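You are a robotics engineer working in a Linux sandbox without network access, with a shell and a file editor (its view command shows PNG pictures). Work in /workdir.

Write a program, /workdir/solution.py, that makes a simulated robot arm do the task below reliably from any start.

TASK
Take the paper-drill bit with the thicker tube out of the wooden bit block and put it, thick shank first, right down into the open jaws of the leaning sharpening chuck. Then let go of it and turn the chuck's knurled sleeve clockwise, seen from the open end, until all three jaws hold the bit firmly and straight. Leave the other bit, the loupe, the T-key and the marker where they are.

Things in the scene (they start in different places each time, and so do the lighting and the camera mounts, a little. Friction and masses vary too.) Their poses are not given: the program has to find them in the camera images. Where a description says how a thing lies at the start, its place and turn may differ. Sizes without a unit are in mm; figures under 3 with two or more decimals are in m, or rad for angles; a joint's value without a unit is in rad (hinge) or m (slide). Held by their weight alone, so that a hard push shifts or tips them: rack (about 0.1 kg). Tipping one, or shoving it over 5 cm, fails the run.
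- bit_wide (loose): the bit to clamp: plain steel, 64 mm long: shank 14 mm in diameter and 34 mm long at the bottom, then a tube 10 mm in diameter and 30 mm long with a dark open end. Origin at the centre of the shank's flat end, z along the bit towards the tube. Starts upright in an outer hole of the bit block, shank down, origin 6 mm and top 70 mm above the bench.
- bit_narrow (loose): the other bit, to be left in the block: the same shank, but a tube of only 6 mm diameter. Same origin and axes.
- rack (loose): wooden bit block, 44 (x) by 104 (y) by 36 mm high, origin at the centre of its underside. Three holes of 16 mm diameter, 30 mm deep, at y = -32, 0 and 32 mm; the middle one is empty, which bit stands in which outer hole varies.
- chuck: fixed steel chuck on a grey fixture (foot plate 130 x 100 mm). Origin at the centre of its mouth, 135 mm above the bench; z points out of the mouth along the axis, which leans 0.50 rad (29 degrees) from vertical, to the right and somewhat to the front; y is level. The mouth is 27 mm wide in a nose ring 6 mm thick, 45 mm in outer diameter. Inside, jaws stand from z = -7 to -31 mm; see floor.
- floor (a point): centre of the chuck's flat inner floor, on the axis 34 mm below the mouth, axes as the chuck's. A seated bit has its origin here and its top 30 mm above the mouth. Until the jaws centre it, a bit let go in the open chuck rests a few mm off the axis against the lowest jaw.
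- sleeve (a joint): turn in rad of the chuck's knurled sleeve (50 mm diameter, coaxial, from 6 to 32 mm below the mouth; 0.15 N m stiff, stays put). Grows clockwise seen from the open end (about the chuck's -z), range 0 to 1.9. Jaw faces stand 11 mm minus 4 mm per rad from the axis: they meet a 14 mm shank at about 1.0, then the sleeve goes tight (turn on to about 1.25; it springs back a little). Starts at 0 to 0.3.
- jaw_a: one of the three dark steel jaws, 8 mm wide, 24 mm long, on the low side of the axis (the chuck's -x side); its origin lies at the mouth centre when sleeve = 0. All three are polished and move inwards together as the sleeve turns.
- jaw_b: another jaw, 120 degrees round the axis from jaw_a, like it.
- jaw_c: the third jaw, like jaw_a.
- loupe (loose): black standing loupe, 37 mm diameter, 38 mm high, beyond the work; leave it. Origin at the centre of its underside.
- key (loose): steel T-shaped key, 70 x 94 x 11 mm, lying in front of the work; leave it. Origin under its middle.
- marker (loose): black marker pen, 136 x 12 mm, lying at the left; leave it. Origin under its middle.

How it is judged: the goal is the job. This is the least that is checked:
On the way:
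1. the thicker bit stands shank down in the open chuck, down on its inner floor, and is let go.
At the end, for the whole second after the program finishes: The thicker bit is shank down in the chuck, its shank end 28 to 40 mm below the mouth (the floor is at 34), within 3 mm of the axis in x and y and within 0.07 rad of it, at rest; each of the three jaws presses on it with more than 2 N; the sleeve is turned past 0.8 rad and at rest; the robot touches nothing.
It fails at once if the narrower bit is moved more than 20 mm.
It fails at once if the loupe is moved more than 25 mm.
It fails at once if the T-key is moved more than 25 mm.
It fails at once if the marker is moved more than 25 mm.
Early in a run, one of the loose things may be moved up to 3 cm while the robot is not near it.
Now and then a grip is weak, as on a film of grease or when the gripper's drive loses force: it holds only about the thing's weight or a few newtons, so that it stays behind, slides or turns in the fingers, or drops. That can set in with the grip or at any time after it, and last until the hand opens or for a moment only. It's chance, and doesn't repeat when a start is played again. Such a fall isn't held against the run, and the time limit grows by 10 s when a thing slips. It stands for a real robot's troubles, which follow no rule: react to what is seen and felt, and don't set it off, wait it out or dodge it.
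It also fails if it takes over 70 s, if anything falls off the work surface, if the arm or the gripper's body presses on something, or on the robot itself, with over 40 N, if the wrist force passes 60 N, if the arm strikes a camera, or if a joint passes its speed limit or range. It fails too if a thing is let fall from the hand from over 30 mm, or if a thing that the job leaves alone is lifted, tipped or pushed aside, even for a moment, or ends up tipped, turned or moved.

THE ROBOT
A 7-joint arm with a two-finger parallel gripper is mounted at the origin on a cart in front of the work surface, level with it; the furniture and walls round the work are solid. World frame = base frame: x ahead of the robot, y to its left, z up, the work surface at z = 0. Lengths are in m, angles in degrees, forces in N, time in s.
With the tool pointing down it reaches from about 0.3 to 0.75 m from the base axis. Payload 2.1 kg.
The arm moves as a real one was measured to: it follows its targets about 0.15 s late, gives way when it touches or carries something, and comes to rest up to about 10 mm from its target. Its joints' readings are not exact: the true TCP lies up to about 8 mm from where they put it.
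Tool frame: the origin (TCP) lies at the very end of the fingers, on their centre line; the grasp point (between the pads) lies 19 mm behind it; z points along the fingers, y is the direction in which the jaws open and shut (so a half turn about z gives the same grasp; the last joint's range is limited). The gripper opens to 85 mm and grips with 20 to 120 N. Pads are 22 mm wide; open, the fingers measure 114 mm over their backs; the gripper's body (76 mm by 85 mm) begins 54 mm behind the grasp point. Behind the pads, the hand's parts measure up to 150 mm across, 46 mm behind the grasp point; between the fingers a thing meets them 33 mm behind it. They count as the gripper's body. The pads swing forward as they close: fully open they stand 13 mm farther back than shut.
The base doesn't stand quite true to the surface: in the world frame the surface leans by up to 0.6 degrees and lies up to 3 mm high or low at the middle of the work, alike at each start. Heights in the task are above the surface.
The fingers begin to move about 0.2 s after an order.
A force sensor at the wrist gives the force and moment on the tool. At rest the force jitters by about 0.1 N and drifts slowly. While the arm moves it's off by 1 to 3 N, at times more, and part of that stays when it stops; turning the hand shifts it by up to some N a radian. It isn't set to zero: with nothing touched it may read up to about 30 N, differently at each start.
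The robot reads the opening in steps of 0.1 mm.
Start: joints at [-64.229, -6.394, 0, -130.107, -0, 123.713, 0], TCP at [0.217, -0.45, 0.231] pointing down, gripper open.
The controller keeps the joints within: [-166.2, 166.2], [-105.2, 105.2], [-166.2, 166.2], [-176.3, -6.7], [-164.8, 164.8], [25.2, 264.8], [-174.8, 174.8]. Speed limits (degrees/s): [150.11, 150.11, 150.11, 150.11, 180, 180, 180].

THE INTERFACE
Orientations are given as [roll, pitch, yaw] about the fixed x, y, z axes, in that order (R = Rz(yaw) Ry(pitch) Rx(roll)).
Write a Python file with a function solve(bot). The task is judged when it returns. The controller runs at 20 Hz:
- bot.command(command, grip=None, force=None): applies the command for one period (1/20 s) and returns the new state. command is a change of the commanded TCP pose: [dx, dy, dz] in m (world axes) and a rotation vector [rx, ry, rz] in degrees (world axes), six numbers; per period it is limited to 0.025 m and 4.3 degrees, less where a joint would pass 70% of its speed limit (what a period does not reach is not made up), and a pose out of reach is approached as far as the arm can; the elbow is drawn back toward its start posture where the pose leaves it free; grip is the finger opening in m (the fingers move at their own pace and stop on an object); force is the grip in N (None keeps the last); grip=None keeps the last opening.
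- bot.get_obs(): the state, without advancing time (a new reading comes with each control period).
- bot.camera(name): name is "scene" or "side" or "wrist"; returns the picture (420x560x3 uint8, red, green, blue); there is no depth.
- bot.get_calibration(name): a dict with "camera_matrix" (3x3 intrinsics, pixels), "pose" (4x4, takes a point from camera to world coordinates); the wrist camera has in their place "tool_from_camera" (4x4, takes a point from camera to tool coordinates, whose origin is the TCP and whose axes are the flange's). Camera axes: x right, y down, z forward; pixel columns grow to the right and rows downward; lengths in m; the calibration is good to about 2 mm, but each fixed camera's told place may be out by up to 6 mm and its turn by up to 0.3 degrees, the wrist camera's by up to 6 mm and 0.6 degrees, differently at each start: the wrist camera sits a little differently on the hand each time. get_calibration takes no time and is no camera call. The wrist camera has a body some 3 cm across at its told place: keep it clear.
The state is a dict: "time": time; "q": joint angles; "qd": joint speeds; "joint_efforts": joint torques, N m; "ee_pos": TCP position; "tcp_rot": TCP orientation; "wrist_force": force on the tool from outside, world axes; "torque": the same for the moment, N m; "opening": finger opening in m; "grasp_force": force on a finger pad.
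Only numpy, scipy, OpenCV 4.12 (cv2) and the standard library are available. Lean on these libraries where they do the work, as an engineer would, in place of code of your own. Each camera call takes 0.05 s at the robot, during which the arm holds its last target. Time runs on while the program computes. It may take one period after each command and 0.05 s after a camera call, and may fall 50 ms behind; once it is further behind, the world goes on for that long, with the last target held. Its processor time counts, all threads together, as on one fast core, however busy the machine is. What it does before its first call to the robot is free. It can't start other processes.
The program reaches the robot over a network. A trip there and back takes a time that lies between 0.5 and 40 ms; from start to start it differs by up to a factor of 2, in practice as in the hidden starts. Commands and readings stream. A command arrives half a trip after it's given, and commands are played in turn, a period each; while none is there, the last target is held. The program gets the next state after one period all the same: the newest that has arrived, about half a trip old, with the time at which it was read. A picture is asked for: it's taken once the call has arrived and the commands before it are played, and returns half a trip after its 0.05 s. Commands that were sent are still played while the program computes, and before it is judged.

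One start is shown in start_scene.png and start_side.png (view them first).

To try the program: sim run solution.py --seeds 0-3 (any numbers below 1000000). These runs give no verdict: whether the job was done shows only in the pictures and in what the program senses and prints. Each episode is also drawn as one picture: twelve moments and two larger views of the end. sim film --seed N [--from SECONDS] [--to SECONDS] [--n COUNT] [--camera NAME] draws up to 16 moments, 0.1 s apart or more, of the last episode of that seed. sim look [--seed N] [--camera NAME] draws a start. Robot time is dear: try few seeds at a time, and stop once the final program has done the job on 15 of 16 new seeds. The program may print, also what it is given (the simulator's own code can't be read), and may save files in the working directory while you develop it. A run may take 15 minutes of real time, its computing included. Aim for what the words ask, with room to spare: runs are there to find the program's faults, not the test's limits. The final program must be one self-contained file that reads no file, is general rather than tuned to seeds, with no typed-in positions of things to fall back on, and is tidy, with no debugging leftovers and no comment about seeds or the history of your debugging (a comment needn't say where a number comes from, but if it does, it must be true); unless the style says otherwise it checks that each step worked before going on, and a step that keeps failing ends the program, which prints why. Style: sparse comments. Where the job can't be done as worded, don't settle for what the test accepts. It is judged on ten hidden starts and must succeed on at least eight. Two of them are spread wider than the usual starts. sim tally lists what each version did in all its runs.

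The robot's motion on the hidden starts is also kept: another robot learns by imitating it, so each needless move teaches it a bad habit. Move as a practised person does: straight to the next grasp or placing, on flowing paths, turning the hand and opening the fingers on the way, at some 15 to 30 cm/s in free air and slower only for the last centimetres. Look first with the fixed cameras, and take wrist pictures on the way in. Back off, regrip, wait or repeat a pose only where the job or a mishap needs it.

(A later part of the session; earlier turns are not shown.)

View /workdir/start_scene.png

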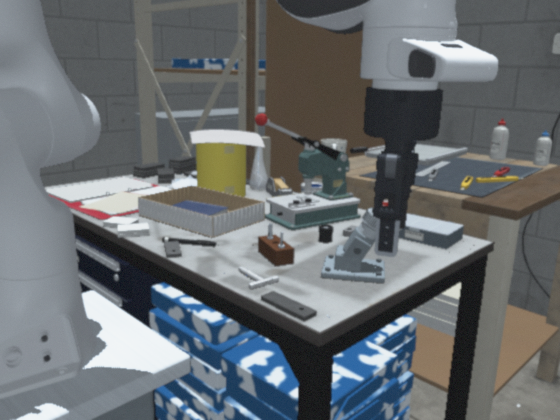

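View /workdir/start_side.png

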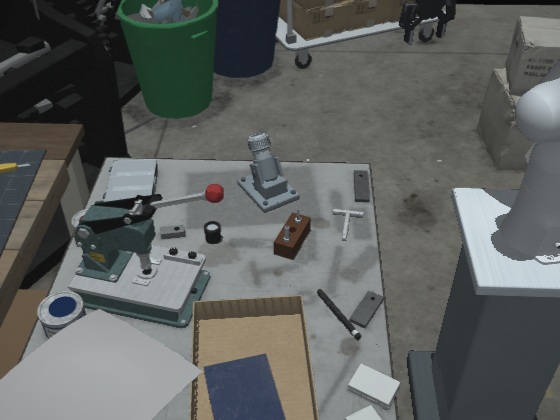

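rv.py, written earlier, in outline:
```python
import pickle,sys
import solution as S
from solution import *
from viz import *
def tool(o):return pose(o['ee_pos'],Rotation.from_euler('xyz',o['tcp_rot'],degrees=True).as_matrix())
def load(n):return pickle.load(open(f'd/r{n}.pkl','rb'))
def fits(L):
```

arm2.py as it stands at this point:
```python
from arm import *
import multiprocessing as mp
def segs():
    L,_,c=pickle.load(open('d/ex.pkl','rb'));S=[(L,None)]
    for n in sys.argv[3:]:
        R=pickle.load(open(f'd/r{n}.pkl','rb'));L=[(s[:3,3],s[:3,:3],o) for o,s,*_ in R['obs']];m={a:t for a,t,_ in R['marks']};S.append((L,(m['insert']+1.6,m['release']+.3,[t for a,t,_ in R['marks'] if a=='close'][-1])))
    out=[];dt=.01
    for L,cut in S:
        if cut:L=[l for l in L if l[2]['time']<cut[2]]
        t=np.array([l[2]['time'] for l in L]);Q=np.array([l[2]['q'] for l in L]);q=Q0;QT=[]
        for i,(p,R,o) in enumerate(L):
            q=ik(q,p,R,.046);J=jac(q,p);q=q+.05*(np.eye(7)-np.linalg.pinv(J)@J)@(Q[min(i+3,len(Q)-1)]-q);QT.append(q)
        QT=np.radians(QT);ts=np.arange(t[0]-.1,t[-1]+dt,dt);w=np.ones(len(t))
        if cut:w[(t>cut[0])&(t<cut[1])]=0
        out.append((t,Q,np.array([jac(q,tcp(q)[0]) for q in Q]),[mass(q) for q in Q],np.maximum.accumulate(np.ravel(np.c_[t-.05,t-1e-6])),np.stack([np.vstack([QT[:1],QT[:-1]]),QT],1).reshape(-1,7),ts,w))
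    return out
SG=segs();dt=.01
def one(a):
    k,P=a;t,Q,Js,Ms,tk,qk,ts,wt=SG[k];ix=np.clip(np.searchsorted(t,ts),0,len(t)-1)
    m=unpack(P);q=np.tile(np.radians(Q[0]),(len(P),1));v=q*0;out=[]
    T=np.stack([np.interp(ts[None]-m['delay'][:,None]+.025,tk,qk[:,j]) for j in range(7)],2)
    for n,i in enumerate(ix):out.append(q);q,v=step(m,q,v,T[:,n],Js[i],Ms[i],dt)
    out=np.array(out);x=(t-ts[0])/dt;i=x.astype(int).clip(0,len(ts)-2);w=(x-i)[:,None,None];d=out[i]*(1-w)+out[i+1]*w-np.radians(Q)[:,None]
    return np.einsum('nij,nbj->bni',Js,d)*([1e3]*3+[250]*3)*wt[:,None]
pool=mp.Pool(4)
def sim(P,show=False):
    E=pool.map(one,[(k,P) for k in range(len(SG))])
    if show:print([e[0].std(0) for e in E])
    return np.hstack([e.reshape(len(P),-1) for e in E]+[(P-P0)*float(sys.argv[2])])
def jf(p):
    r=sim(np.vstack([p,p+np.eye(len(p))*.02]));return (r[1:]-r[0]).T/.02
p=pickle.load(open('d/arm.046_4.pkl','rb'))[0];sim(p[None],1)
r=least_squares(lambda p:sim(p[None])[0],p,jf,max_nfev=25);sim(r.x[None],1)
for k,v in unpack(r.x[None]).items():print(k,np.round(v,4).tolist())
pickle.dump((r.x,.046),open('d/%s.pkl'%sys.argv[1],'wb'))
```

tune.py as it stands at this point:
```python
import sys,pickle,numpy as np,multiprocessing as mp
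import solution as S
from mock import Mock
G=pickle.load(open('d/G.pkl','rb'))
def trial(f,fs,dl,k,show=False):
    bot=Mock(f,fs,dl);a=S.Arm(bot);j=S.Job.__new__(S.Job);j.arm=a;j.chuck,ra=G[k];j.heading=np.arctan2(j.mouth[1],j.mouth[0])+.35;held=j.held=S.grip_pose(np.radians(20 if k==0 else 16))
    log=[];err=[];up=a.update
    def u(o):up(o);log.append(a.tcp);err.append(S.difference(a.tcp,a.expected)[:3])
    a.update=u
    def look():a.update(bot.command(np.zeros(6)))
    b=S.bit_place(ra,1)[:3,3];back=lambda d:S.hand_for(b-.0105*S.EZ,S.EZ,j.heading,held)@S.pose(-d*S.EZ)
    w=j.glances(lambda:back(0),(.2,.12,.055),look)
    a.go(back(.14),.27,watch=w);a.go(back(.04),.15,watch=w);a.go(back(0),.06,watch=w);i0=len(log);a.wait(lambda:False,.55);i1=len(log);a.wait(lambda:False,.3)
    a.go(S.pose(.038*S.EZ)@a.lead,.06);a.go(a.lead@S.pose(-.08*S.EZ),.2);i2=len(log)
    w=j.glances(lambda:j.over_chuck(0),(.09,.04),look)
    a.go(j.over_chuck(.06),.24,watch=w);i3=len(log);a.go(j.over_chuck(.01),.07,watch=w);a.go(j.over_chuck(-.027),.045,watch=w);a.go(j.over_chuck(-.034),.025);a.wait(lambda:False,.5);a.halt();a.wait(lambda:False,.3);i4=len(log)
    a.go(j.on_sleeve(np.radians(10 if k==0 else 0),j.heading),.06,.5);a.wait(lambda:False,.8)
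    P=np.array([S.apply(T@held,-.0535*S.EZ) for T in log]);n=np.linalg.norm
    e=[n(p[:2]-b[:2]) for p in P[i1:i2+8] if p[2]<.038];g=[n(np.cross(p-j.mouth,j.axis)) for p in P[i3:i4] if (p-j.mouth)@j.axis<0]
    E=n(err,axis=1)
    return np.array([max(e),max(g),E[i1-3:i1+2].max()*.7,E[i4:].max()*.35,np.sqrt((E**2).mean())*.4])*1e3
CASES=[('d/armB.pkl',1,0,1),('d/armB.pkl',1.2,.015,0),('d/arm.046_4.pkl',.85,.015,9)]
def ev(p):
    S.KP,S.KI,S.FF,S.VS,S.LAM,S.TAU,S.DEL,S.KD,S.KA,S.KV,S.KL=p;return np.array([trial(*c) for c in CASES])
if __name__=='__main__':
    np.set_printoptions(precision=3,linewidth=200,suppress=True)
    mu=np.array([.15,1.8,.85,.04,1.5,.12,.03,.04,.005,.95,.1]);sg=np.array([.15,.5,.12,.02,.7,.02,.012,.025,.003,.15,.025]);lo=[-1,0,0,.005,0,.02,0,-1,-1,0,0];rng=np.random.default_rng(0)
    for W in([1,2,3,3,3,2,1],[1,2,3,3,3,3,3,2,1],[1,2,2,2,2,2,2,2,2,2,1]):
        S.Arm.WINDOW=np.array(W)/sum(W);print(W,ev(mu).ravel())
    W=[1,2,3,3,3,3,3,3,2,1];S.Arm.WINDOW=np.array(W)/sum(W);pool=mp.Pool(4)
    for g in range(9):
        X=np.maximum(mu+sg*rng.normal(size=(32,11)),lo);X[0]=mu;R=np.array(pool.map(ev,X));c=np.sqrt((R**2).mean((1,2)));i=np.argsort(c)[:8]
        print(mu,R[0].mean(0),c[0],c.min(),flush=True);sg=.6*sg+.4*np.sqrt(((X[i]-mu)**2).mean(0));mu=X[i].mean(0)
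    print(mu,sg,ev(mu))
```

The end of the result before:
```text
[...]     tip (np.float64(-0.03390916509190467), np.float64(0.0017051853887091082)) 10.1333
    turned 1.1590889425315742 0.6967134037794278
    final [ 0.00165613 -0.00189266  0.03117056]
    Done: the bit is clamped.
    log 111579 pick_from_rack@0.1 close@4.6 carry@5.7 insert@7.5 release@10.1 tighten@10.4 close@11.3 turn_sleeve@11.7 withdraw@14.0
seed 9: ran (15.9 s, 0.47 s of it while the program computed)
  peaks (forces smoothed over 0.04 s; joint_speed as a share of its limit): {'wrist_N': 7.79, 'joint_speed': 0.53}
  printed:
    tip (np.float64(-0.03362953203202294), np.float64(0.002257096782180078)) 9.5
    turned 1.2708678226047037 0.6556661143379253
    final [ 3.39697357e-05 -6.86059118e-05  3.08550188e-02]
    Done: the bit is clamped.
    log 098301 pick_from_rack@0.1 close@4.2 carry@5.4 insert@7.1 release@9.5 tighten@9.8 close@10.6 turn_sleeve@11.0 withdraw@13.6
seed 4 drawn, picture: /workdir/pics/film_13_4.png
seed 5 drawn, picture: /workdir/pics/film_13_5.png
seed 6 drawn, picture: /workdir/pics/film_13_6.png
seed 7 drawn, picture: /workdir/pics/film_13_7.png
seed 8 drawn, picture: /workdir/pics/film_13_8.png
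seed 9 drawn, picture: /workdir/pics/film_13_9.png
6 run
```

```bash
cd /workdir; cat > t4.py <<'E'
from rv import *
for n in sys.argv[1:]:
    L=load(n);m={a:t for a,t,_ in L['marks']};print('==',n,f(max([F for F in L['fits'] if F[0]==0],key=lambda F:F[-1])[7]))
    Fs=[F for F in L['fits'] if F[1]=='chuck_outline' and m['carry']<L['pics'][F[0]][2]['time']<m['release']];C=Fs[-1][7]@pose(R=LEAN)
    Bs=[F for F in L['fits'] if F[1]=='bit_outline'];H=np.linalg.inv(tool(L['pics'][Bs[-1][0]][2]))@Bs[-1][7]
    for F in Fs:
        B=[b for b in Bs if b[0]==F[0]][0];T=tool(L['pics'][F[0]][2])
        print('  pic %.2f'%L['pics'][F[0]][2]['time'],apply(np.linalg.inv(C),F[7][:3,3])*1e3,'%.2f'%F[-1],'tip in hand',apply(np.linalg.inv(T)@B[7],-TIP*MM*EZ)*1e3,'%.2f'%B[-1])
    F0=None
    for o,sent,ref,ex,g in L['obs'][::3]:
        if m['insert']+.3<o['time']<m['release']:
            tp=lambda T:apply(np.linalg.inv(C)@T@H,-TIP*MM*EZ)*1e3
            F0=o['wrist_force'] if F0 is None else F0
            print('%.2f'%o['time'],tp(tool(o)),tp(ex),(o['wrist_force']-F0)@C[:3,:3],o['qd'],'gf %.0f'%o['grasp_force'])
E
python3 t4.py 081488 656712 098301 111579; python3 rv.py 111579 | tail -3
```

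View /workdir/m1.png

```text
== 081488 [-4.3 -2.2  2.5 -0.1  0.1  0.4]
  pic 8.20 [-0.9  0.8 -0.8] 0.84 tip in hand [-13.5  -0.3  41.2] 0.70
  pic 8.46 [ 0.9  1.0 -1.5] 0.81 tip in hand [-14.0  -0.3  41.5] 0.65
  pic 9.16 [-0.1  0.0  0.2] 0.92 tip in hand [-13.6  -0.2  41.6] 0.66
  pic 9.37 [-0.0 -0.0 -0.0] 0.90 tip in hand [-13.8  -0.3  41.6] 0.67
8.81 [-5.5  0.1 41.9] [-9.2 -1.2 44.1] [0.0 0.0 0.0] [-5.2  9.2  5.4 12.0 -0.1  1.5  0.1] gf 40
8.96 [-4.1  1.7 40.7] [-3.2 -0.0 42.5] [-1.0  0.6  0.3] [-7.7 -0.3  6.4 -2.2  0.1  0.8 -0.0] gf 40
9.11 [-0.4 -1.7 36.1] [-1.0  0.5 34.7] [-0.4 -0.8  1.2] [ -9.3   0.0  11.0 -10.1  -0.0   9.4  -4.1] gf 40
9.32 [-2.4  1.5 16.8] [ 0.1  0.8 21.4] [-1.0  0.7 -0.5] [-0.2 -0.0  6.5 -8.3  0.0 10.9 -0.0] gf 40
9.52 [0.5 0.6 8.3] [0.6 1.0 9.0] [ 0.3 -0.4  0.7] [-4.9 -0.2  4.4 -6.8  0.1  4.9 -3.2] gf 40
9.67 [-0.6 -0.3 -2.4] [0.7 0.9 0.5] [ 0.0 -0.4  0.9] [ 0.1  2.0  8.1 -6.2 -4.6  8.9 -0.0] gf 40
9.82 [ -1.2   2.5 -13.3] [ 0.5  0.7 -7.3] [-0.6  0.3 -0.3] [ 0.1  1.7  3.3 -3.7 -2.7  7.1 -0.0] gf 40
9.97 [  0.9   0.4 -18.3] [  0.3   0.4 -14.7] [-0.1 -0.3  0.3] [-3.4 -0.1  3.7 -4.4 -0.9  3.5  0.0] gf 40
10.12 [ -0.0   0.4 -24.4] [  0.2   0.2 -21.5] [-0.4  0.2  0.4] [-4.1  0.2  8.0 -5.8 -0.0  7.1  0.1] gf 40
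10.27 [ -0.5   1.1 -30.9] [  0.1   0.1 -27.0] [-0.1 -0.0 -0.3] [-5.7  1.1  6.6 -3.9  0.0  4.9 -0.0] gf 40
10.42 [  0.6   0.4 -33.9] [  0.0   0.0 -31.4] [-0.1 -0.2  0.2] [-4.3  0.1  5.3 -2.3  0.0  2.8 -0.0] gf 40
10.57 [  0.1   2.7 -34.2] [  0.0   0.0 -34.9] [-0.3 -0.7  3.6] [-2.1  0.1  3.6 -0.3  0.0  2.6 -0.1] gf 40
== 656712 [-0.2 -2.5 -4.3 -0.3 -0.0 -0.1]
  pic 7.72 [1.3 1.0 0.3] 0.55 tip in hand [-14.3  -0.7  42.5] 0.77
  pic 7.97 [ 0.7  0.3 -0.3] 0.72 tip in hand [-14.4  -0.6  42.3] 0.71
  pic 8.68 [-0.0  0.2  0.1] 0.80 tip in hand [-14.0  -0.7  42.7] 0.76
  pic 8.88 [0.0 0.0 0.0] 0.81 tip in hand [-14.6  -0.5  42.0] 0.71
8.32 [-4.4 -1.6 42.1] [-6.7  0.2 46.4] [0.0 0.0 0.0] [-3.0 12.1  2.6 17.2 -0.0 -1.4 -0.0] gf 40
8.47 [-4.3  2.9 41.0] [-1.1  0.3 44.6] [-1.2  1.7 -0.3] [-1.5 -0.2  4.0 -0.0  0.2  0.5  0.0] gf 40
8.62 [-4.3  1.6 37.6] [ 0.5  0.3 36.8] [-0.7  0.9  0.6] [-4.5  0.1  4.3 -8.8 -0.1  4.8 -0.1] gf 40
8.83 [-2.9  2.9 19.4] [ 0.9  0.1 23.6] [ 0.0  1.5 -1.3] [ 0.1 -0.0  5.0 -8.6 -0.1  8.3  0.1] gf 40
9.11 [ 1.2 -1.7 14.4] [ 0.5 -0.1 11.9] [-0.6  1.0 -0.2] [-0.0 -0.1  0.3 -0.7 -3.7  0.4 -0.1] gf 40
9.26 [ 0.5 -1.0  8.3] [ 0.3 -0.2  9.4] [-0.2  1.2 -0.7] [-3.1  0.0  6.4 -8.5 -0.1  7.4 -0.0] gf 40
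9.41 [ 2.2 -0.3  3.0] [ 0.0 -0.2  6.9] [-0.2  1.4 -0.7] [-3.9 -0.1  4.0 -3.1 -0.0  5.5  0.1] gf 40
9.56 [3.3 0.8 0.8] [-0.0 -0.1  2.5] [-0.1  0.9  0.4] [-2.7 -1.1  5.1 -6.9  0.0  6.3  0.0] gf 40
9.71 [ 2.0  2.3 -7.1] [-0.0 -0.0 -3.8] [-0.7  1.1 -0.8] [-0.4 -1.5  3.6 -9.9 -0.0  8.7 -0.0] gf 40
9.86 [  1.5   2.7 -14.1] [ -0.0  -0.0 -11.0] [-0.6  1.3 -0.6] [-1.5 -2.5  2.8 -9.2  0.0  6.9 -0.0] gf 40
10.01 [  0.6   1.8 -19.7] [ -0.0  -0.0 -17.9] [-0.4  0.9 -0.2] [-1.5 -2.1  3.2 -9.0  0.1  6.4 -1.1] gf 40
10.16 [ -0.4   2.1 -26.1] [ -0.0  -0.0 -23.9] [-0.5  1.4 -0.1] [-0.5 -0.9  2.5 -6.8  0.0  6.3 -1.0] gf 40
10.31 [ -0.6   2.1 -30.8] [ -0.0  -0.0 -28.7] [-0.3  1.1 -0.1] [-1.2 -1.1  1.8 -5.1 -0.0  4.1 -1.3] gf 40
10.46 [ -0.5   2.0 -33.2] [ -0.0  -0.0 -32.7] [-0.3  1.1  0.9] [-1.3 -1.6  2.0 -2.9  0.2  3.4 -0.3] gf 40
10.61 [ -0.5   2.0 -33.4] [ -0.0  -0.0 -35.9] [-0.4  1.0  3.7] [-0.9 -1.2  1.7 -2.2 -0.8  2.3 -0.1] gf 40
== 098301 [-0.1 -3.1 -1.3  0.1 -0.1 -0.0]
  pic 6.83 [ 4.3  2.9 -0.2] 0.63 tip in hand [-14.5  -0.4  42.0] 0.72
  pic 7.17 [1.1 0.2 0.6] 0.73 tip in hand [-14.6  -0.3  41.8] 0.75
  pic 7.49 [ 0.1 -0.0 -0.0] 0.81 tip in hand [-14.5  -0.4  42.0] 0.72
  pic 8.14 [-0.0 -0.0  0.0] 0.80 tip in hand [-14.7  -0.4  42.1] 0.72
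7.49 [-6.0  2.5 37.6] [-8.8  2.9 45.0] [0.0 0.0 0.0] [-4.0  9.9  5.6 13.6  0.1 -5.0  0.0] gf 40
7.69 [-0.7  3.0 46.2] [ 1.2  2.5 46.2] [-1.3  0.3  2.2] [-4.3 -0.7  0.0 -0.2 -2.9 -0.6  0.0] gf 40
7.84 [ 0.9 -2.3 40.0] [ 2.8  2.0 39.0] [-0.2  0.1  1.4] [ -1.2   0.0   5.7 -10.9  -1.2   6.7  -0.0] gf 40
7.99 [ 0.1  2.8 26.0] [ 2.4  1.4 29.5] [-1.2  1.3  0.7] [  0.1   0.0   6.3 -10.1  -3.9  12.0   0.1] gf 40
8.14 [ 2.3  1.4 16.7] [ 1.5  0.7 19.7] [-0.9  0.7  1.3] [-3.5 -0.2  3.1 -8.1 -1.4  5.5 -0.0] gf 40
8.35 [2.3 0.4 4.6] [0.5 0.1 7.3] [-0.6  0.6  1.2] [ -3.1  -1.8   7.1 -10.1  -0.0   8.7  -0.5] gf 40
8.50 [ 1.1  1.9 -4.2] [ 0.2 -0.1 -0.8] [-1.4  0.6  1.3] [ -3.9  -1.8   5.6 -10.9  -0.1   8.6  -1.5] gf 40
8.65 [  1.3   0.6 -11.5] [ 0.1 -0.1 -8.4] [-0.7  0.3  0.9] [ -3.2  -2.5   4.9 -10.0  -0.0   8.2  -1.6] gf 40
8.80 [ -0.1   1.6 -18.0] [  0.0  -0.1 -15.7] [-1.2  0.6  1.4] [-1.4 -2.4  4.4 -9.0 -0.0  8.0 -0.2] gf 40
8.95 [ -0.8   2.1 -24.4] [  0.0  -0.0 -22.1] [-0.9  0.6  0.7] [-1.9 -1.0  2.8 -7.2  0.0  6.4 -1.2] gf 40
9.10 [  0.1   0.7 -28.9] [  0.0  -0.0 -27.2] [-0.7  0.1  1.1] [-2.7 -0.7  2.8 -4.6  0.1  4.2 -1.0] gf 40
9.25 [ -0.4   1.1 -32.5] [  0.0  -0.0 -31.4] [-0.7  0.1  1.5] [-1.2 -0.7  3.2 -4.4 -0.1  4.2 -0.1] gf 40
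9.40 [ -0.4   2.5 -33.5] [  0.0  -0.0 -35.0] [-1.0  0.4  3.7] [-1.4 -1.3  1.8 -2.0 -0.5  1.9 -0.0] gf 40
== 111579 [ 1.1  1.3 -1.6 -0.0 -0.0  0.6]
  pic 7.38 [-0.3  0.9  0.4] 0.66 tip in hand [-20.8  -0.5  40.0] 0.74
  pic 7.63 [ 1.2  0.9 -0.0] 0.74 tip in hand [-20.8  -0.5  40.2] 0.76
  pic 8.13 [ 0.1  0.0 -0.3] 0.78 tip in hand [-20.9  -0.5  40.2] 0.77
  pic 8.53 [0.0 0.0 0.0] 0.78 tip in hand [-21.0  -0.5  40.1] 0.74
7.88 [-14.6  -1.7  39.9] [-12.2  -4.9  41.2] [0.0 0.0 0.0] [ -8.2  27.6  -0.0  42.8  -0.6 -26.7   6.5] gf 40
8.03 [-4.6 -3.1 39.4] [-4.0 -1.6 46.5] [-0.2 -0.6 -0.8] [-3.6 11.6  3.9 13.4 -2.7  1.7  2.3] gf 40
8.23 [-4.1 -0.9 36.2] [-0.6  0.2 39.2] [-0.7 -0.6 -0.7] [-2.3 -0.1  5.8 -0.9 -4.2 -0.3  0.1] gf 40
8.38 [-3.9 -0.9 29.4] [ 0.2  0.5 29.9] [-0.9 -0.2 -0.4] [ -5.1   0.5   7.1 -12.3   0.1  10.4  -0.0] gf 40
8.53 [ 0.3 -1.4 15.2] [ 0.4  0.4 20.5] [-0.1 -1.0 -2.3] [ -6.9   0.8   9.9 -10.0   0.0   9.9  -0.1] gf 40
8.73 [0.7 3.2 9.7] [ 0.2  0.0 11.2] [-0.8  0.0 -0.6] [-1.6 -0.0  4.0 -3.5  0.0  5.1  0.0] gf 40
8.88 [1.8 3.0 3.5] [ 0.1 -0.1  6.2] [ 0.1  0.1 -0.9] [-0.0  0.1  2.8 -5.7 -9.2  5.0  0.0] gf 40
9.03 [ 2.8  1.8 -2.5] [ 0.1 -0.1  0.6] [ 0.1  0.0 -1.0] [-0.0 -2.4  3.7 -6.8 -3.0  6.3 -0.1] gf 40
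9.18 [ 1.1  2.7 -7.6] [ 0.0 -0.1 -6.3] [-0.7 -0.2 -0.6] [ -3.6  -2.3   4.7 -10.3  -0.0   6.4  -0.1] gf 40
9.33 [  2.2   0.5 -16.5] [  0.0  -0.1 -13.5] [-0.2 -0.6 -1.3] [-4.9 -0.1  6.0 -8.9  0.0  7.3 -2.0] gf 40
9.48 [  1.5   1.9 -22.6] [  0.0  -0.0 -20.2] [-0.4 -0.6 -1.5] [-0.7 -1.9  3.9 -5.9  0.0  5.0 -0.0] gf 40
9.63 [ -0.6   3.2 -26.7] [  0.0  -0.0 -25.7] [-0.6 -0.2 -0.6] [-0.7 -2.2  2.0 -7.4 -2.4  4.9 -0.0] gf 40
9.78 [ -0.0   1.0 -31.8] [  0.0  -0.0 -30.1] [-0.3 -0.4 -0.6] [-2.3 -0.6  3.1 -5.5 -1.5  4.9 -0.4] gf 40
9.93 [  0.4   1.7 -33.7] [  0.0  -0.0 -33.9] [-0.3 -0.3  0.4] [-1.3 -1.5  2.9 -2.5 -2.8  2.8  0.0] gf 40
10.08 [  0.3   1.7 -33.9] [  0.0  -0.0 -36.7] [-0.5 -0.4  3.1] [-1.5 -1.2  2.3 -2.3 -1.1  2.7  0.1] gf 40
8.53 chuck_outline          [ 678.4 -189.1  139.8   -0.9   -0.2  -54.2] 0.78
14.88 chuck_outline          [ 678.5 -189.9  137.8   -1.2   -0.6  -54.2] 0.47
14.88 standing_bit_outline   [ 686.6 -203.7  164.6   13.1   26.2  -53.4] 0.73
```

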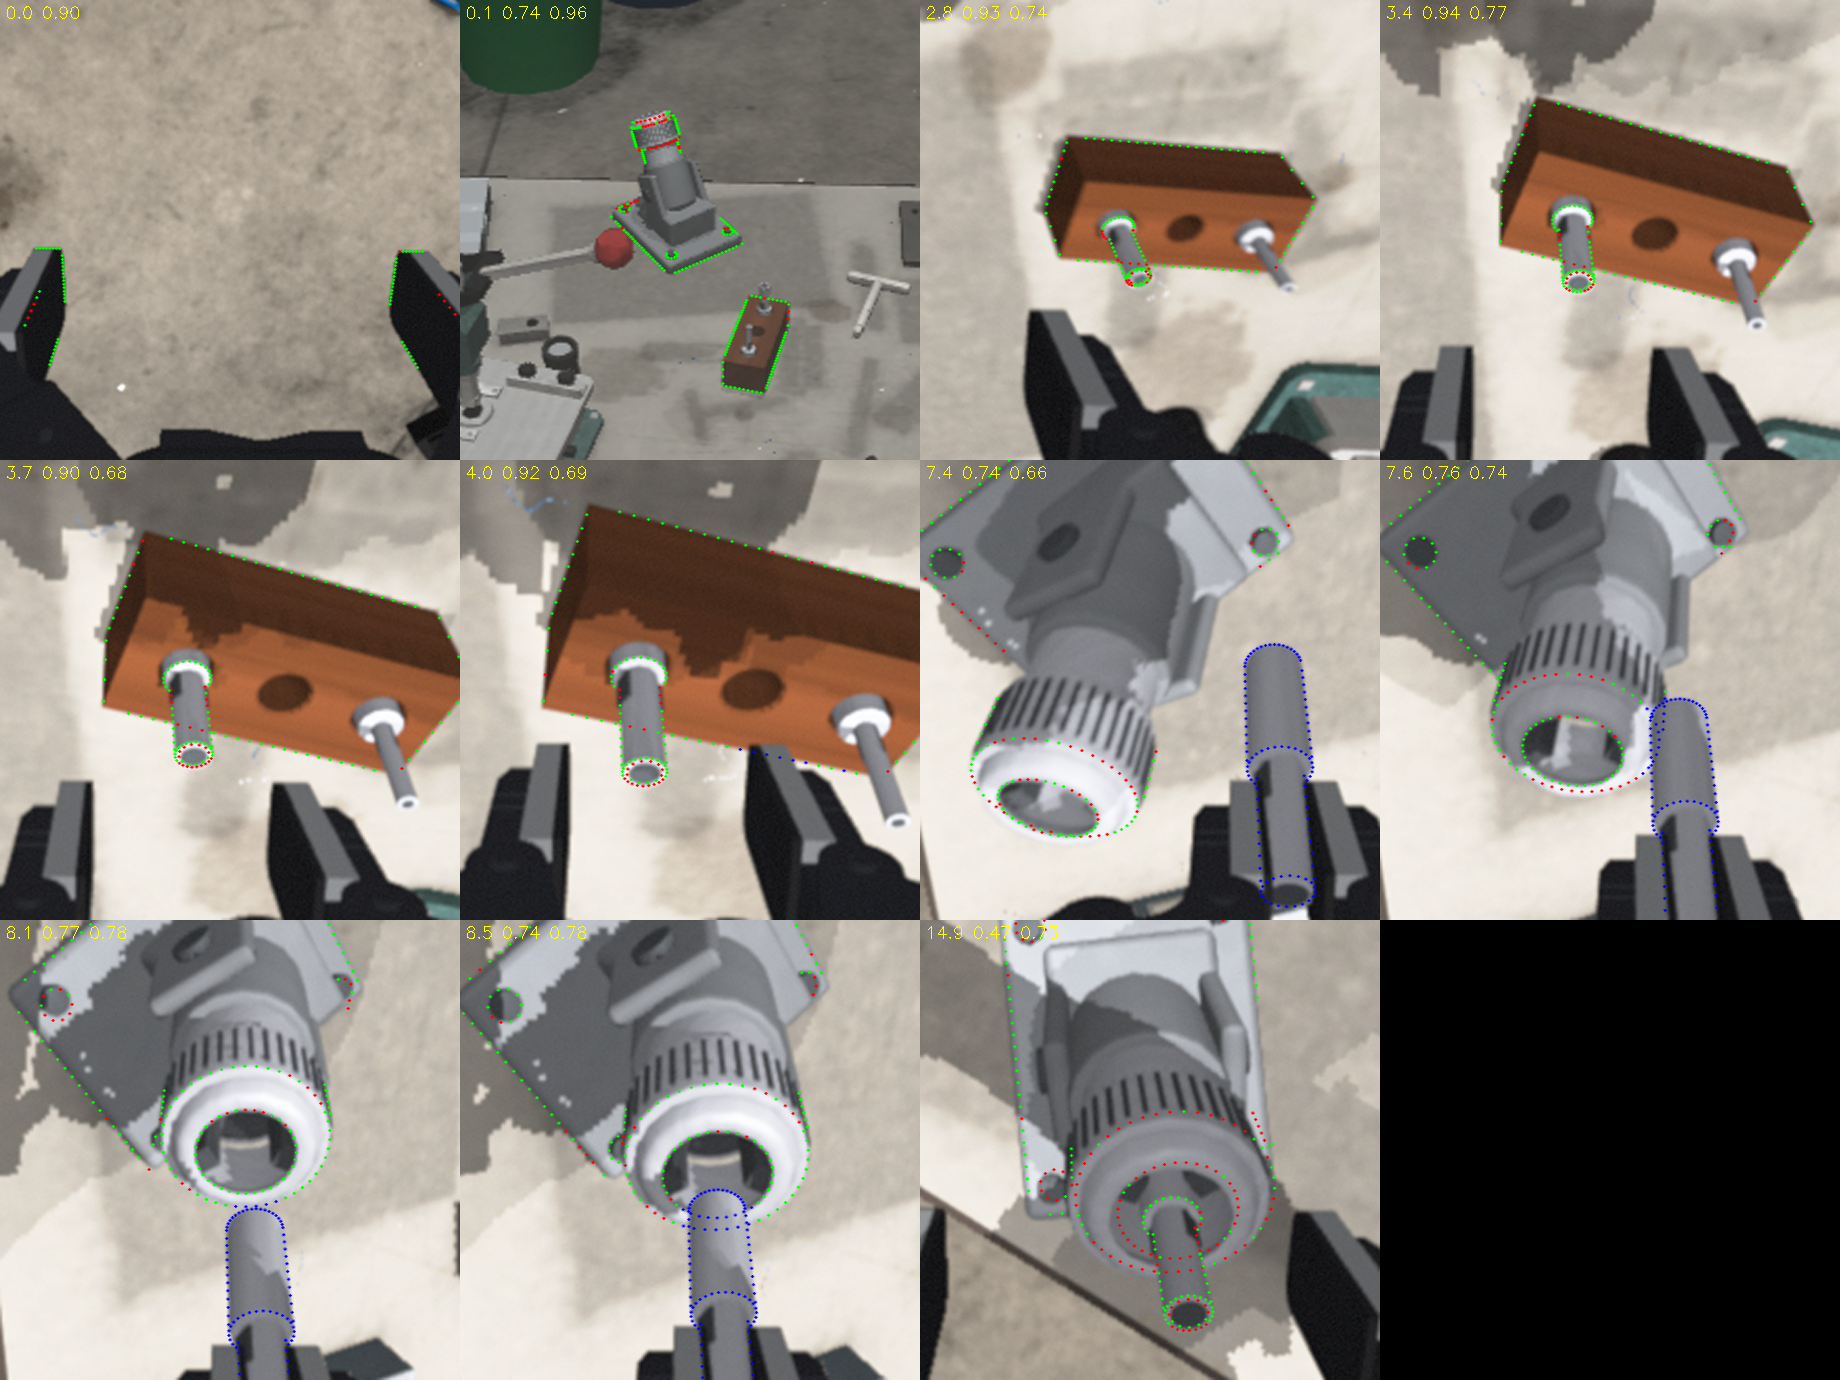

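```bash
cd /workdir; sed -i "s/m\['insert'\]+1.6,m\['release'\]+.3/m['release']-.35,m['release']+.6/" arm2.py; ALL="229248 385752 635072 806819 081488 656712 889388 111579 098301"; export OMP_NUM_THREADS=1; time python3 arm2.py armC 4 $ALL; for n in 656712 111579 098301 081488; do python3 arm2.py arm$n 2 $n | tail -10; done
```

```text
[array([1.25, 0.8 , 0.88, 0.77, 0.81, 0.35]), array([4.06, 4.95, 1.91, 2.9 , 2.61, 1.65]), array([1.82, 1.01, 2.1 , 1.44, 0.82, 0.81]), array([1.35, 1.34, 1.86, 1.44, 1.22, 0.93]), array([1.76, 1.25, 2.07, 1.31, 1.1 , 0.84]), array([1.31, 1.45, 2.12, 1.33, 1.39, 1.03]), array([1.73, 2.94, 1.76, 2.03, 1.5 , 1.  ]), array([1.6 , 1.14, 1.75, 1.33, 0.78, 0.68]), array([2.86, 4.38, 2.13, 2.7 , 1.95, 1.08]), array([1.39, 1.83, 2.12, 1.69, 1.62, 0.87])]
[array([1.67, 1.08, 1.07, 1.19, 1.19, 0.98]), array([3.94, 4.52, 1.79, 2.95, 2.53, 1.42]), array([1.25, 1.15, 1.52, 1.22, 0.84, 0.55]), array([1.41, 1.51, 1.55, 1.4 , 0.98, 0.57]), array([1.33, 1.29, 1.78, 1.13, 0.9 , 0.59]), array([1.23, 1.41, 1.6 , 1.29, 1.12, 0.71]), array([1.66, 2.75, 1.33, 2.09, 1.39, 0.74]), array([1.15, 1.21, 1.32, 1.15, 0.88, 0.56]), array([2.9 , 3.88, 1.73, 2.59, 1.95, 0.84]), array([1.91, 1.75, 1.61, 1.48, 1.53, 1.04])]
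Kq [[431.7197, 126.8765, 228.802, 265.5766, 221.3658, 99.1895, 1.3764]]
D [[51.0233, 18.1617, 20.8423, 51.2131, 25.239, 12.1322, 0.1744]]
f [[1.69, 1.5982, 0.4874, 2.5447, 6.387, 3.0371, 0.0435]]
arm [[0.526, 1.166, 0.4911, 2.25, 0.0753, 0.5199, 0.0097]]
Kx [[449.4429, 449.4429, 449.4429, 3.5706, 3.5706, 3.5706]]
Dx [[6.0332, 6.0332, 6.0332, 0.4884, 0.4884, 0.4884]]
v0 [[0.0072]]
delay [0.065]
fv [[0.0925, 1.1335, 1.405, 0.0689, 0.0767, 0.0978, 0.0347]]
[array([1.47, 0.9 , 1.01, 0.82, 0.98, 0.42]), array([1.5 , 2.54, 1.55, 1.97, 1.38, 0.69])]
Kq [[721.5474, 91.6583, 190.4122, 129.2436, 133.6634, 67.4709, 3.1196]]
D [[81.0792, 12.9384, 15.5374, 26.0616, 15.8532, 8.0033, 0.3995]]
f [[2.5437, 1.6797, 0.9054, 1.7239, 2.5933, 1.9408, 0.0806]]
arm [[0.2347, 0.599, 0.6426, 0.6648, 0.0668, 0.2801, 0.0198]]
Kx [[407.7401, 407.7401, 407.7401, 5.1705, 5.1705, 5.1705]]
Dx [[7.0811, 7.0811, 7.0811, 0.7236, 0.7236, 0.7236]]
v0 [[0.0009]]
delay [0.0688]
fv [[0.0839, 0.1344, 0.0843, 0.0599, 0.9415, 0.2907, 0.0551]]
[array([1.45, 1.1 , 0.97, 0.9 , 1.06, 0.37]), array([2.62, 3.61, 1.93, 2.55, 2.02, 0.74])]
Kq [[1155.3086, 99.5141, 180.9525, 103.6332, 146.1012, 73.1543, 1.9996]]
D [[133.5776, 13.9703, 19.0527, 21.2127, 17.074, 7.4114, 0.2523]]
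f [[1.9622, 1.7086, 0.1686, 1.325, 2.4122, 1.9603, 0.0514]]
arm [[0.6641, 0.5251, 0.3835, 0.319, 0.0781, 0.2706, 0.0084]]
Kx [[427.8055, 427.8055, 427.8055, 3.389, 3.389, 3.389]]
Dx [[3.0958, 3.0958, 3.0958, 0.4407, 0.4407, 0.4407]]
v0 [[0.0005]]
delay [0.075]
fv [[0.1115, 0.1926, 0.1056, 0.0396, 1.2229, 0.6987, 0.0378]]
[array([1.33, 0.81, 1.05, 0.93, 0.95, 0.36]), array([1.4 , 1.56, 1.62, 1.56, 1.53, 0.73])]
Kq [[339.7212, 89.4427, 193.1196, 101.4123, 187.286, 57.1771, 4.2654]]
D [[41.7636, 12.7975, 17.081, 19.2681, 24.9449, 6.8489, 0.5575]]
f [[0.4844, 1.7855, 0.693, 1.562, 4.2546, 1.7998, 0.1404]]
arm [[0.2321, 0.6474, 0.411, 0.7124, 0.0695, 0.1615, 0.0261]]
Kx [[368.5565, 368.5565, 368.5565, 6.3903, 6.3903, 6.3903]]
Dx [[4.4282, 4.4282, 4.4282, 0.8801, 0.8801, 0.8801]]
v0 [[0.0024]]
delay [0.0695]
fv [[0.114, 0.0515, 0.1663, 0.0553, 0.1082, 0.0825, 0.0246]]
[array([1.44, 0.81, 0.87, 0.91, 0.91, 0.36]), array([1.03, 1.32, 1.62, 1.21, 1.06, 0.66])]
Kq [[450.916, 68.7919, 189.717, 181.8678, 108.9733, 67.2246, 4.8084]]
D [[47.2769, 9.2142, 13.3173, 30.0718, 11.245, 7.3742, 0.5779]]
f [[0.7945, 1.3596, 0.6928, 2.8915, 2.4295, 2.0328, 0.1534]]
arm [[0.572, 0.4135, 0.4344, 1.3524, 0.0571, 0.0964, 0.0228]]
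Kx [[487.3193, 487.3193, 487.3193, 8.1054, 8.1054, 8.1054]]
Dx [[13.9772, 13.9772, 13.9772, 1.0645, 1.0645, 1.0645]]
v0 [[0.0012]]
delay [0.0781]
fv [[0.11, 0.065, 0.1516, 0.0877, 0.8073, 0.438, 0.0521]]

real	0m48.088s
user	2m6.897s
sys	0m3.798s
```

```bash
cd /workdir; cat > t5.py <<'E'
import sys
src=open('arm2.py').read().split("pool=mp.Pool")[0];exec(src)
p=pickle.load(open('d/armB.pkl','rb'))[0]
for k in range(1,len(SG)):
    e=one((k,p[None]))[0];t,Q,Js,Ms,tk,qk,ts,w=SG[k];print()
    for i in range(0,len(t),5):print('%.2f'%t[i],e[i],Q[i],np.degrees(qk[2*i+1])-Q[i])
E
python3 t5.py x 1 111579 656712
```

```text

0.82 [ 0.51  0.85 -0.29  0.08  0.03  0.42] [ -64.23   -6.43    0.   -130.15    0.    123.71   -0.  ] [ 0.16 -1.22  0.01 -1.62  0.63  1.76 -0.68]
1.07 [ 0.98  1.23  1.7  -0.87 -0.5   0.74] [ -63.76   -7.04    0.3  -131.42    0.32  124.35   -0.01] [ 1.21 -5.37  0.53 -6.14  1.97  4.53 -2.23]
1.32 [ 0.6   1.2   2.07 -0.61 -0.79 -0.35] [ -61.35  -12.09    1.73 -137.72    2.04  127.6    -1.88] [ 2.76 -6.94  0.38 -8.13  3.09  6.   -5.14]
1.57 [ 0.89 -0.53  3.2  -0.1  -0.92 -0.62] [ -56.63  -18.86    3.57 -146.06    5.16  132.07   -5.84] [ 3.96 -5.66  0.39 -6.53  3.49  5.36 -4.86]
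1.82 [ 0.9  -0.29  3.96  0.21 -1.1  -0.68] [ -50.35  -23.96    5.44 -152.59    8.62  136.3    -9.21] [ 4.76 -4.6   0.35 -5.31  3.65  5.15 -4.36]
2.07 [ 1.52  0.09  4.49  0.39 -1.4  -0.59] [ -42.94  -27.49    7.27 -157.55   12.06  140.72  -11.67] [ 5.25 -2.88  0.51 -3.93  3.6   5.34 -3.8 ]
2.32 [ 2.1   0.69  4.63  0.63 -1.4  -0.45] [ -34.98  -28.8     9.23 -160.78   15.24  145.8   -13.41] [ 5.49 -0.77  0.75 -2.41  3.33  5.75 -3.32]
2.57 [ 4.84  0.68  5.9   0.47 -2.28 -0.3 ] [ -27.1   -28.26   11.59 -162.52   18.09  151.36  -14.78] [ 5.31  4.17  0.46  0.3   2.61  6.92 -3.35]
2.82 [ 2.79  1.85  2.38  1.08 -0.67 -0.29] [ -19.91  -23.96   13.89 -161.83   19.65  158.15  -15.97] [ 5.04  6.35  0.11  3.17  1.6   6.02 -3.76]
3.12 [ 1.56  0.22  2.12  0.24 -1.74 -1.51] [ -14.86  -16.51   16.23 -158.8    19.44  165.1   -17.47] [ 0.62  6.34  1.45  2.56 -2.94  6.02  1.42]
3.38 [ 1.04  0.02  0.89 -0.27 -1.33 -0.66] [ -14.33   -9.38   18.25 -156.37   16.53  170.87  -15.74] [-1.54  6.93  0.75  2.18 -7.66  5.95  6.92]
3.67 [ 1.12 -1.34  0.59  0.09 -1.1  -0.81] [ -15.49    0.13   17.96 -153.69    2.91  177.57   -4.46] [  4.84   6.01  -6.93   2.79 -11.34   4.59  10.3 ]
3.98 [ 0.53 -5.55  0.47 -1.15 -1.33 -2.03] [  -8.11    7.72    8.73 -150.47   -9.71  181.85    6.64] [ 6.66  3.38 -6.41  1.82 -1.99  3.3   3.06]
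4.28 [ 1.5  -2.28  2.61 -1.07 -2.39 -0.54] [  -1.38   11.8     2.1  -148.56  -10.08  184.25    7.76] [ 3.42  3.03 -3.2   1.45 -1.11  3.24  1.74]
4.53 [ 1.19 -0.44  2.44 -0.43 -2.02 -0.84] [   1.     14.32    0.01 -147.51  -10.08  185.78    7.76] [ 1.68  1.65 -2.    0.84 -0.43  2.39  1.49]
4.78 [ 1.28  1.54  3.04 -0.04 -2.36 -0.72] [   1.4    15.13   -0.73 -147.12  -10.07  186.29    7.76] [ 1.79  0.89 -1.42  0.46  0.3   1.82  1.6 ]
5.03 [ 1.12  1.29  2.84 -0.4  -2.44  0.13] [   1.81   15.14   -0.82 -147.05   -9.29  186.3     7.76] [ 1.38  0.94 -1.35  0.36 -0.34  1.92  1.07]
5.28 [ 0.96  0.34  2.8  -0.26 -2.3  -0.41] [   1.97   15.12   -0.82 -147.02   -9.24  186.29    7.7 ] [ 0.32 -2.45 -0.33 -1.07 -1.12 -1.87 -0.24]
5.53 [ 0.18  1.79  3.94  1.46 -1.54 -1.64] [   2.04   14.01   -0.82 -147.21   -9.22  185.4     6.86] [-1.86 -3.73  1.96 -1.27 -0.14 -3.25 -0.01]
5.78 [ 0.1   2.51  3.79  2.   -2.06 -0.23] [   1.53   11.32    0.09 -147.58   -7.64  182.96    6.18] [-4.48 -3.66  4.46 -1.39  1.1  -3.01 -1.4 ]
6.03 [-0.81  3.58  4.11  1.9  -1.57 -0.28] [  -0.82    8.05    2.78 -148.35   -4.89  180.4     3.86] [-3.84 -6.87  4.63 -3.05  4.59 -4.65 -4.05]
6.28 [-0.92  1.4   5.1   0.47 -2.25 -0.5 ] [  -1.81    1.04    4.57 -150.6     0.22  175.52   -0.38] [-0.51 -5.26  0.43 -0.87  6.92 -5.59 -7.23]
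6.53 [-0.91 -0.59  1.57 -0.36 -3.66 -0.97] [  -1.82   -3.71    3.51 -149.06    8.91  168.08   -9.55] [  0.27   2.74  -2.54   6.34   9.39  -7.58 -11.  ]
6.78 [ 0.49 -1.47  1.57 -2.38 -4.75 -1.74] [  -2.31   -1.39   -0.98 -141.18   19.15  158.3   -22.39] [-2.8   5.53 -1.37  9.61  5.54 -9.26 -7.46]
7.03 [ 0.47 -0.79  1.77 -2.23 -4.35 -2.34] [  -6.1     4.67   -4.17 -129.42   24.23  147.13  -30.53] [ -3.65   6.94  -0.15  11.46   3.37 -10.29  -4.13]
7.28 [ 0.82 -0.1   2.11 -1.11 -3.45 -2.44] [ -11.02   12.55   -5.33 -115.44   26.39  135.39  -34.24] [ -3.97   8.47   0.14  14.11   2.26 -11.87  -1.98]
7.58 [ 3.86 -2.28  4.08  0.65 -2.19 -1.64] [-17.28  24.05  -5.47 -95.48  27.4  120.35 -35.25] [ -2.9   11.95  -0.07  21.25  -0.31 -15.1    3.45]
7.88 [  9.56 -13.04   3.97   2.22   0.13  -1.83] [-20.64  35.15  -5.54 -75.53  27.49 107.32 -32.81] [-2.28  8.86  0.58 15.36 -0.9  -9.66  3.6 ]
8.13 [ 11.07 -10.2    2.87   4.23   0.37  -1.84] [-21.79  38.71  -4.9  -70.62  26.89 104.9  -32.01] [-1.    2.98  0.57  5.28 -0.4  -2.53  0.84]
8.43 [10.14 -7.83  3.02  6.77  1.57 -2.63] [-22.77  38.76  -3.08 -72.13  26.16 106.07 -32.01] [-1.04  2.31  0.32  2.61  2.15 -0.36 -0.42]
8.73 [ 6.07 -6.15  2.43  5.65  3.28 -0.78] [-24.3   38.88  -0.64 -74.34  26.16 108.57 -32.01] [ 0.53  1.14 -1.5   1.86  1.14 -0.85 -0.96]
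8.98 [ 3.34 -6.98  6.1   6.41  2.07 -2.09] [-24.45  38.81   0.16 -75.72  24.85 109.9  -32.03] [ 1.01  0.06 -1.84  0.76  0.92 -0.5  -0.81]
9.23 [ 3.34 -5.52  6.11  7.39  1.71 -2.07] [-24.84  38.21   1.15 -77.86  24.52 111.46 -32.04] [ 0.41  0.41 -1.54  0.5   2.26 -0.33 -1.54]
9.48 [ 3.11 -5.18  5.73  6.34  2.13 -1.26] [-25.81  38.07   2.54 -79.87  24.51 113.12 -32.3 ] [ 1.37  0.   -2.34  0.73  1.38 -0.72 -1.2 ]
9.73 [ 2.97 -7.33  5.11  6.93  1.68 -2.05] [-25.98  37.54   3.18 -81.59  24.11 114.36 -32.3 ] [ 1.25  0.34 -2.32  1.18  1.32 -0.81 -1.33]
9.98 [ 0. -0.  0.  0.  0. -0.] [-26.43  37.3    3.96 -82.56  23.63 115.41 -32.34] [ 1.45  0.5  -2.56  1.38  1.19 -1.34 -1.19]
10.23 [-0. -0. -0.  0.  0. -0.] [-26.84  37.07   4.55 -82.99  23.27 115.89 -32.34] [ 1.14  0.78 -2.43  2.53  1.44 -2.93 -1.04]
10.48 [ 0. -0.  0.  0.  0. -0.] [-27.54  37.06   5.41 -83.05  23.01 115.89 -32.34] [ 1.64  2.6  -2.93  5.22  0.59 -4.93  0.02]
10.73 [  6.39 -10.19   3.79   4.8    1.49  -2.19] [-27.62  37.14   5.89 -82.77  20.84 114.8  -31.32] [ 2.28  6.17 -3.43 11.14 -0.1  -8.82  1.73]
10.98 [  9.82 -12.52   1.07   4.65   2.05  -2.68] [-27.3   40.24   6.13 -77.76  18.35 109.48 -29.91] [  2.43   9.37  -3.43  15.89  -0.62 -11.71   1.99]
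11.23 [  9.31 -12.7    0.2    5.15   2.58  -3.08] [-26.57  45.25   6.13 -70.81  16.01 103.54 -28.8 ] [ 1.75  6.1  -3.09 11.39  0.53 -8.53  1.18]

0.97 [ 0.42  0.88 -0.27  0.13  0.06  0.38] [ -64.23   -6.43    0.   -130.16    0.    123.71   -0.  ] [ 0.16 -1.25  0.06 -1.52  0.4   1.37 -0.38]
1.22 [ 0.83  1.28  1.68 -0.81 -0.37  0.75] [ -63.77   -7.03    0.32 -131.32    0.24  124.14    0.  ] [ 1.17 -5.12  0.64 -5.69  1.63  3.89 -1.58]
1.47 [ 0.23  1.27  1.7  -0.56 -0.63 -0.2 ] [ -61.42  -11.81    1.97 -136.96    1.39  126.28   -0.87] [ 2.53 -6.55  0.65 -7.42  2.47  4.87 -4.16]
1.72 [ 0.46 -0.29  2.47 -0.18 -0.68 -0.62] [ -57.02  -18.2     4.24 -144.36    3.7   129.1    -3.46] [ 3.62 -5.43  0.75 -5.94  2.85  4.17 -3.77]
1.97 [ 0.26 -0.29  2.98 -0.09 -0.81 -0.7 ] [ -51.23  -23.11    6.7  -150.03    6.4   131.55   -5.35] [ 4.29 -4.43  0.68 -4.73  2.99  3.9  -3.29]
2.22 [ 0.66 -0.11  3.31 -0.07 -1.04 -0.52] [ -44.51  -26.54    9.17 -154.1     9.16  134.06   -6.41] [ 4.67 -2.88  0.84 -3.37  2.84  3.92 -2.66]
2.47 [ 1.08  0.35  3.38  0.04 -1.09 -0.18] [ -37.3   -27.94   11.71 -156.45   11.52  136.99   -6.63] [ 4.57 -1.04  1.33 -1.91  2.6   4.09 -1.52]
2.72 [ 3.15  0.67  4.44 -1.1  -1.54  0.32] [ -30.49  -27.73   14.76 -157.34   13.64  140.27   -6.58] [ 4.04  3.55  1.46  0.89  1.49  4.64 -0.15]
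2.97 [ 0.58  1.58  1.11 -0.65 -0.39  0.18] [ -24.25  -24.03   17.64 -155.53   14.09  144.26   -5.84] [ 3.24  4.88  1.66  2.59 -0.1   3.67  0.53]
3.22 [ 0.01  0.55  1.43 -0.48 -1.39 -0.23] [ -19.74  -18.66   21.35 -152.26   12.52  147.81   -4.37] [ 2.54  5.96  1.61  3.78 -3.7   4.17  1.59]
3.52 [ 1.15  0.54  1.96  0.06 -1.93 -0.39] [ -16.25  -11.62   23.97 -148.29    8.21  152.71   -2.98] [ 1.34  5.94 -0.17  2.34 -5.4   4.96  3.5 ]
3.82 [ 0.98  1.27  1.06  0.51 -0.7  -0.13] [ -15.14   -3.54   24.27 -146.03    0.92  158.76    1.84] [ 1.61  5.75 -2.27  1.99 -6.34  4.48  5.54]
4.07 [ 1.36 -0.09  0.54  0.2  -0.63 -0.49] [ -14.39    3.11   22.48 -144.42   -6.38  163.18    7.38] [ 3.94  5.42 -4.49  2.38 -5.89  3.94  5.51]
4.38 [ 0.57 -1.95  0.77 -0.92 -0.81 -0.73] [ -10.51   10.16   17.63 -141.94  -13.23  167.15   12.92] [ 3.98  3.18 -4.48  1.47 -4.03  3.18  4.08]
4.67 [ 1.47 -1.29  1.86 -1.07 -1.63 -0.47] [  -6.57   13.65   13.17 -140.75  -16.23  169.55   15.58] [ 2.63  2.13 -2.93  1.13 -2.57  2.51  2.81]
4.92 [ 1.25 -0.98  2.17 -0.95 -1.73 -0.64] [  -4.03   15.32   10.46 -140.18  -16.57  170.76   15.97] [-0.09  1.19 -0.16  0.66 -0.91  1.8   0.88]
5.17 [ 1.18  0.83  2.44 -0.15 -1.94 -0.21] [  -3.7    15.59   10.02 -140.08  -16.57  171.04   15.97] [ 0.56 -0.01 -0.63 -0.4  -0.83  1.86  0.58]
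5.42 [ 0.65  1.36  2.31  0.14 -1.46 -0.13] [  -2.73   15.59    9.16 -140.08  -16.57  171.26   15.97] [ 0.01 -0.9  -0.02 -1.14 -0.01  1.32  0.08]
5.67 [ 0.14  1.25  2.27 -0.3  -1.27  0.52] [  -1.94   15.45    8.58 -140.12  -15.73  171.2    15.56] [-0.76 -2.48  1.15 -0.93  1.29 -2.3  -1.18]
5.92 [-0.23  0.82  3.07 -0.07 -1.58 -0.73] [  -1.61   14.05    8.58 -140.19  -13.54  169.86   13.79] [-1.14 -3.18  1.7  -1.27  1.94 -2.69 -1.68]
6.17 [-0.04  2.41  3.04  0.74 -1.77 -0.64] [  -1.11   11.68    8.58 -140.56  -10.95  167.91   11.78] [-1.44 -3.64  2.05 -1.32  2.88 -3.04 -2.47]
6.42 [-1.36  2.73  3.3   0.9  -1.42 -0.63] [  -0.83    8.28    8.7  -141.07   -7.58  165.04    9.06] [-0.9  -6.18  1.94 -2.42  4.39 -4.47 -3.38]
6.67 [-0.37  2.34  3.83  0.62 -2.83 -0.39] [  -0.54    2.2     8.76 -142.01   -2.54  159.85    4.78] [-1.06 -2.25 -0.43  1.88  6.94 -5.59 -8.04]
6.92 [-0.93 -0.48  1.18 -0.73 -3.58 -0.77] [  -1.32   -0.      6.03 -138.91    6.33  153.34   -6.  ] [ -2.4    2.9   -1.15   5.92   8.07  -6.83 -10.39]
7.17 [ 1.    1.29  2.27 -1.4  -3.92 -0.91] [  -4.61    2.75    2.68 -131.77   15.13  145.45  -18.48] [-3.29  5.45 -0.95  9.04  5.56 -8.72 -7.69]
7.42 [ 0.95  1.02  2.16 -1.24 -3.19 -1.45] [  -9.28    8.59    0.16 -121.19   20.44  135.8   -27.31] [ -3.42   6.67  -0.43  11.16   3.86 -10.1   -4.85]
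7.67 [ 1.4   1.07  2.89 -0.51 -2.5  -1.64] [ -14.42   15.97   -1.   -108.12   23.32  124.97  -32.29] [ -3.6    8.65  -0.26  14.14   2.9  -11.71  -2.86]
7.97 [ 4.08 -2.75  5.24  1.04 -1.31 -1.54] [-20.57  27.06  -1.27 -89.21  25.13 111.06 -34.71] [ -3.8   12.84   0.13  22.06   2.06 -15.02   0.23]
8.28 [ 7.32 -6.05  3.68  2.58 -1.11 -0.64] [-24.6   37.11  -1.23 -72.19  25.49 100.48 -34.71] [-0.28  4.24 -0.23  7.21  0.82 -2.96  0.61]
8.53 [ 5.93 -7.83  1.66  1.74 -0.15 -1.3 ] [-25.08  38.47  -0.46 -70.32  25.5   99.96 -34.7 ] [-0.47  1.53 -0.44  1.3   1.58 -0.18 -0.45]
8.83 [ 3.1  -6.8   1.77  1.32  2.93  0.34] [-25.95  38.55   1.1  -73.24  25.5  102.17 -34.7 ] [ 0.85  0.83 -1.63  1.5   0.39 -0.31 -0.78]
9.21 [ 3.66 -4.27  1.11  6.3   1.24 -3.65] [-26.03  38.55   1.79 -74.1   23.53 103.07 -34.7 ] [ 0.38  0.59 -1.32  0.16  3.02  0.49 -1.03]
9.46 [ 3.09 -2.26  3.62  6.16  1.38 -2.73] [-26.89  38.55   3.06 -75.58  23.53 104.71 -34.7 ] [ 0.96 -0.66 -1.89 -1.08  2.95  0.8  -1.38]
9.71 [ 0.25 -2.33  5.82  4.78  1.47 -2.34] [-27.44  38.3    4.23 -77.4   23.53 106.42 -34.71] [ 1.36 -1.19 -2.41 -1.9   2.74  1.14 -1.76]
9.96 [-0.75 -3.07  4.47  4.54  1.28 -1.09] [-27.73  37.74   4.96 -79.74  23.53 108.29 -34.73] [ 1.52 -1.03 -2.47 -1.63  2.49  0.93 -2.19]
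10.21 [-0.59 -3.79  3.86  4.3   1.13 -0.62] [-27.97  37.35   5.68 -81.73  23.53 109.91 -35.  ] [ 1.57 -0.86 -2.69 -0.93  2.13  0.4  -2.14]
10.46 [-0. -0.  0.  0.  0. -0.] [-28.25  37.08   6.17 -82.96  23.53 111.   -35.27] [ 1.75 -0.66 -2.75 -0.55  1.72  0.13 -1.95]
10.71 [-0. -0. -0.  0.  0.  0.] [-28.52  36.78   6.58 -83.54  23.33 111.62 -35.32] [ 1.46 -0.3  -2.64  0.42  2.02 -1.22 -1.7 ]
10.96 [-0. -0.  0.  0.  0. -0.] [-29.08  36.74   7.24 -83.63  23.29 111.66 -35.32] [ 1.67  1.13 -2.94  2.84  1.34 -3.57 -1.14]
11.21 [ 0. -0.  0.  0.  0. -0.] [-29.19  36.79   7.64 -83.48  21.58 110.9  -34.71] [ 3.02  4.72 -3.75  8.66 -0.29 -7.22  1.94]
11.46 [ 5.64 -9.2  -0.28  3.82  1.03 -1.98] [-28.27  39.89   7.78 -78.14  18.54 105.65 -32.26] [  3.25   9.41  -4.01  15.56  -1.16 -11.75   2.48]
11.71 [  5.32 -10.4   -1.46   3.44   1.81  -2.41] [-27.    46.52   7.78 -68.64  15.14  97.83 -29.8 ] [ 2.57  6.11 -3.85 11.18  0.35 -8.54  1.29]
```

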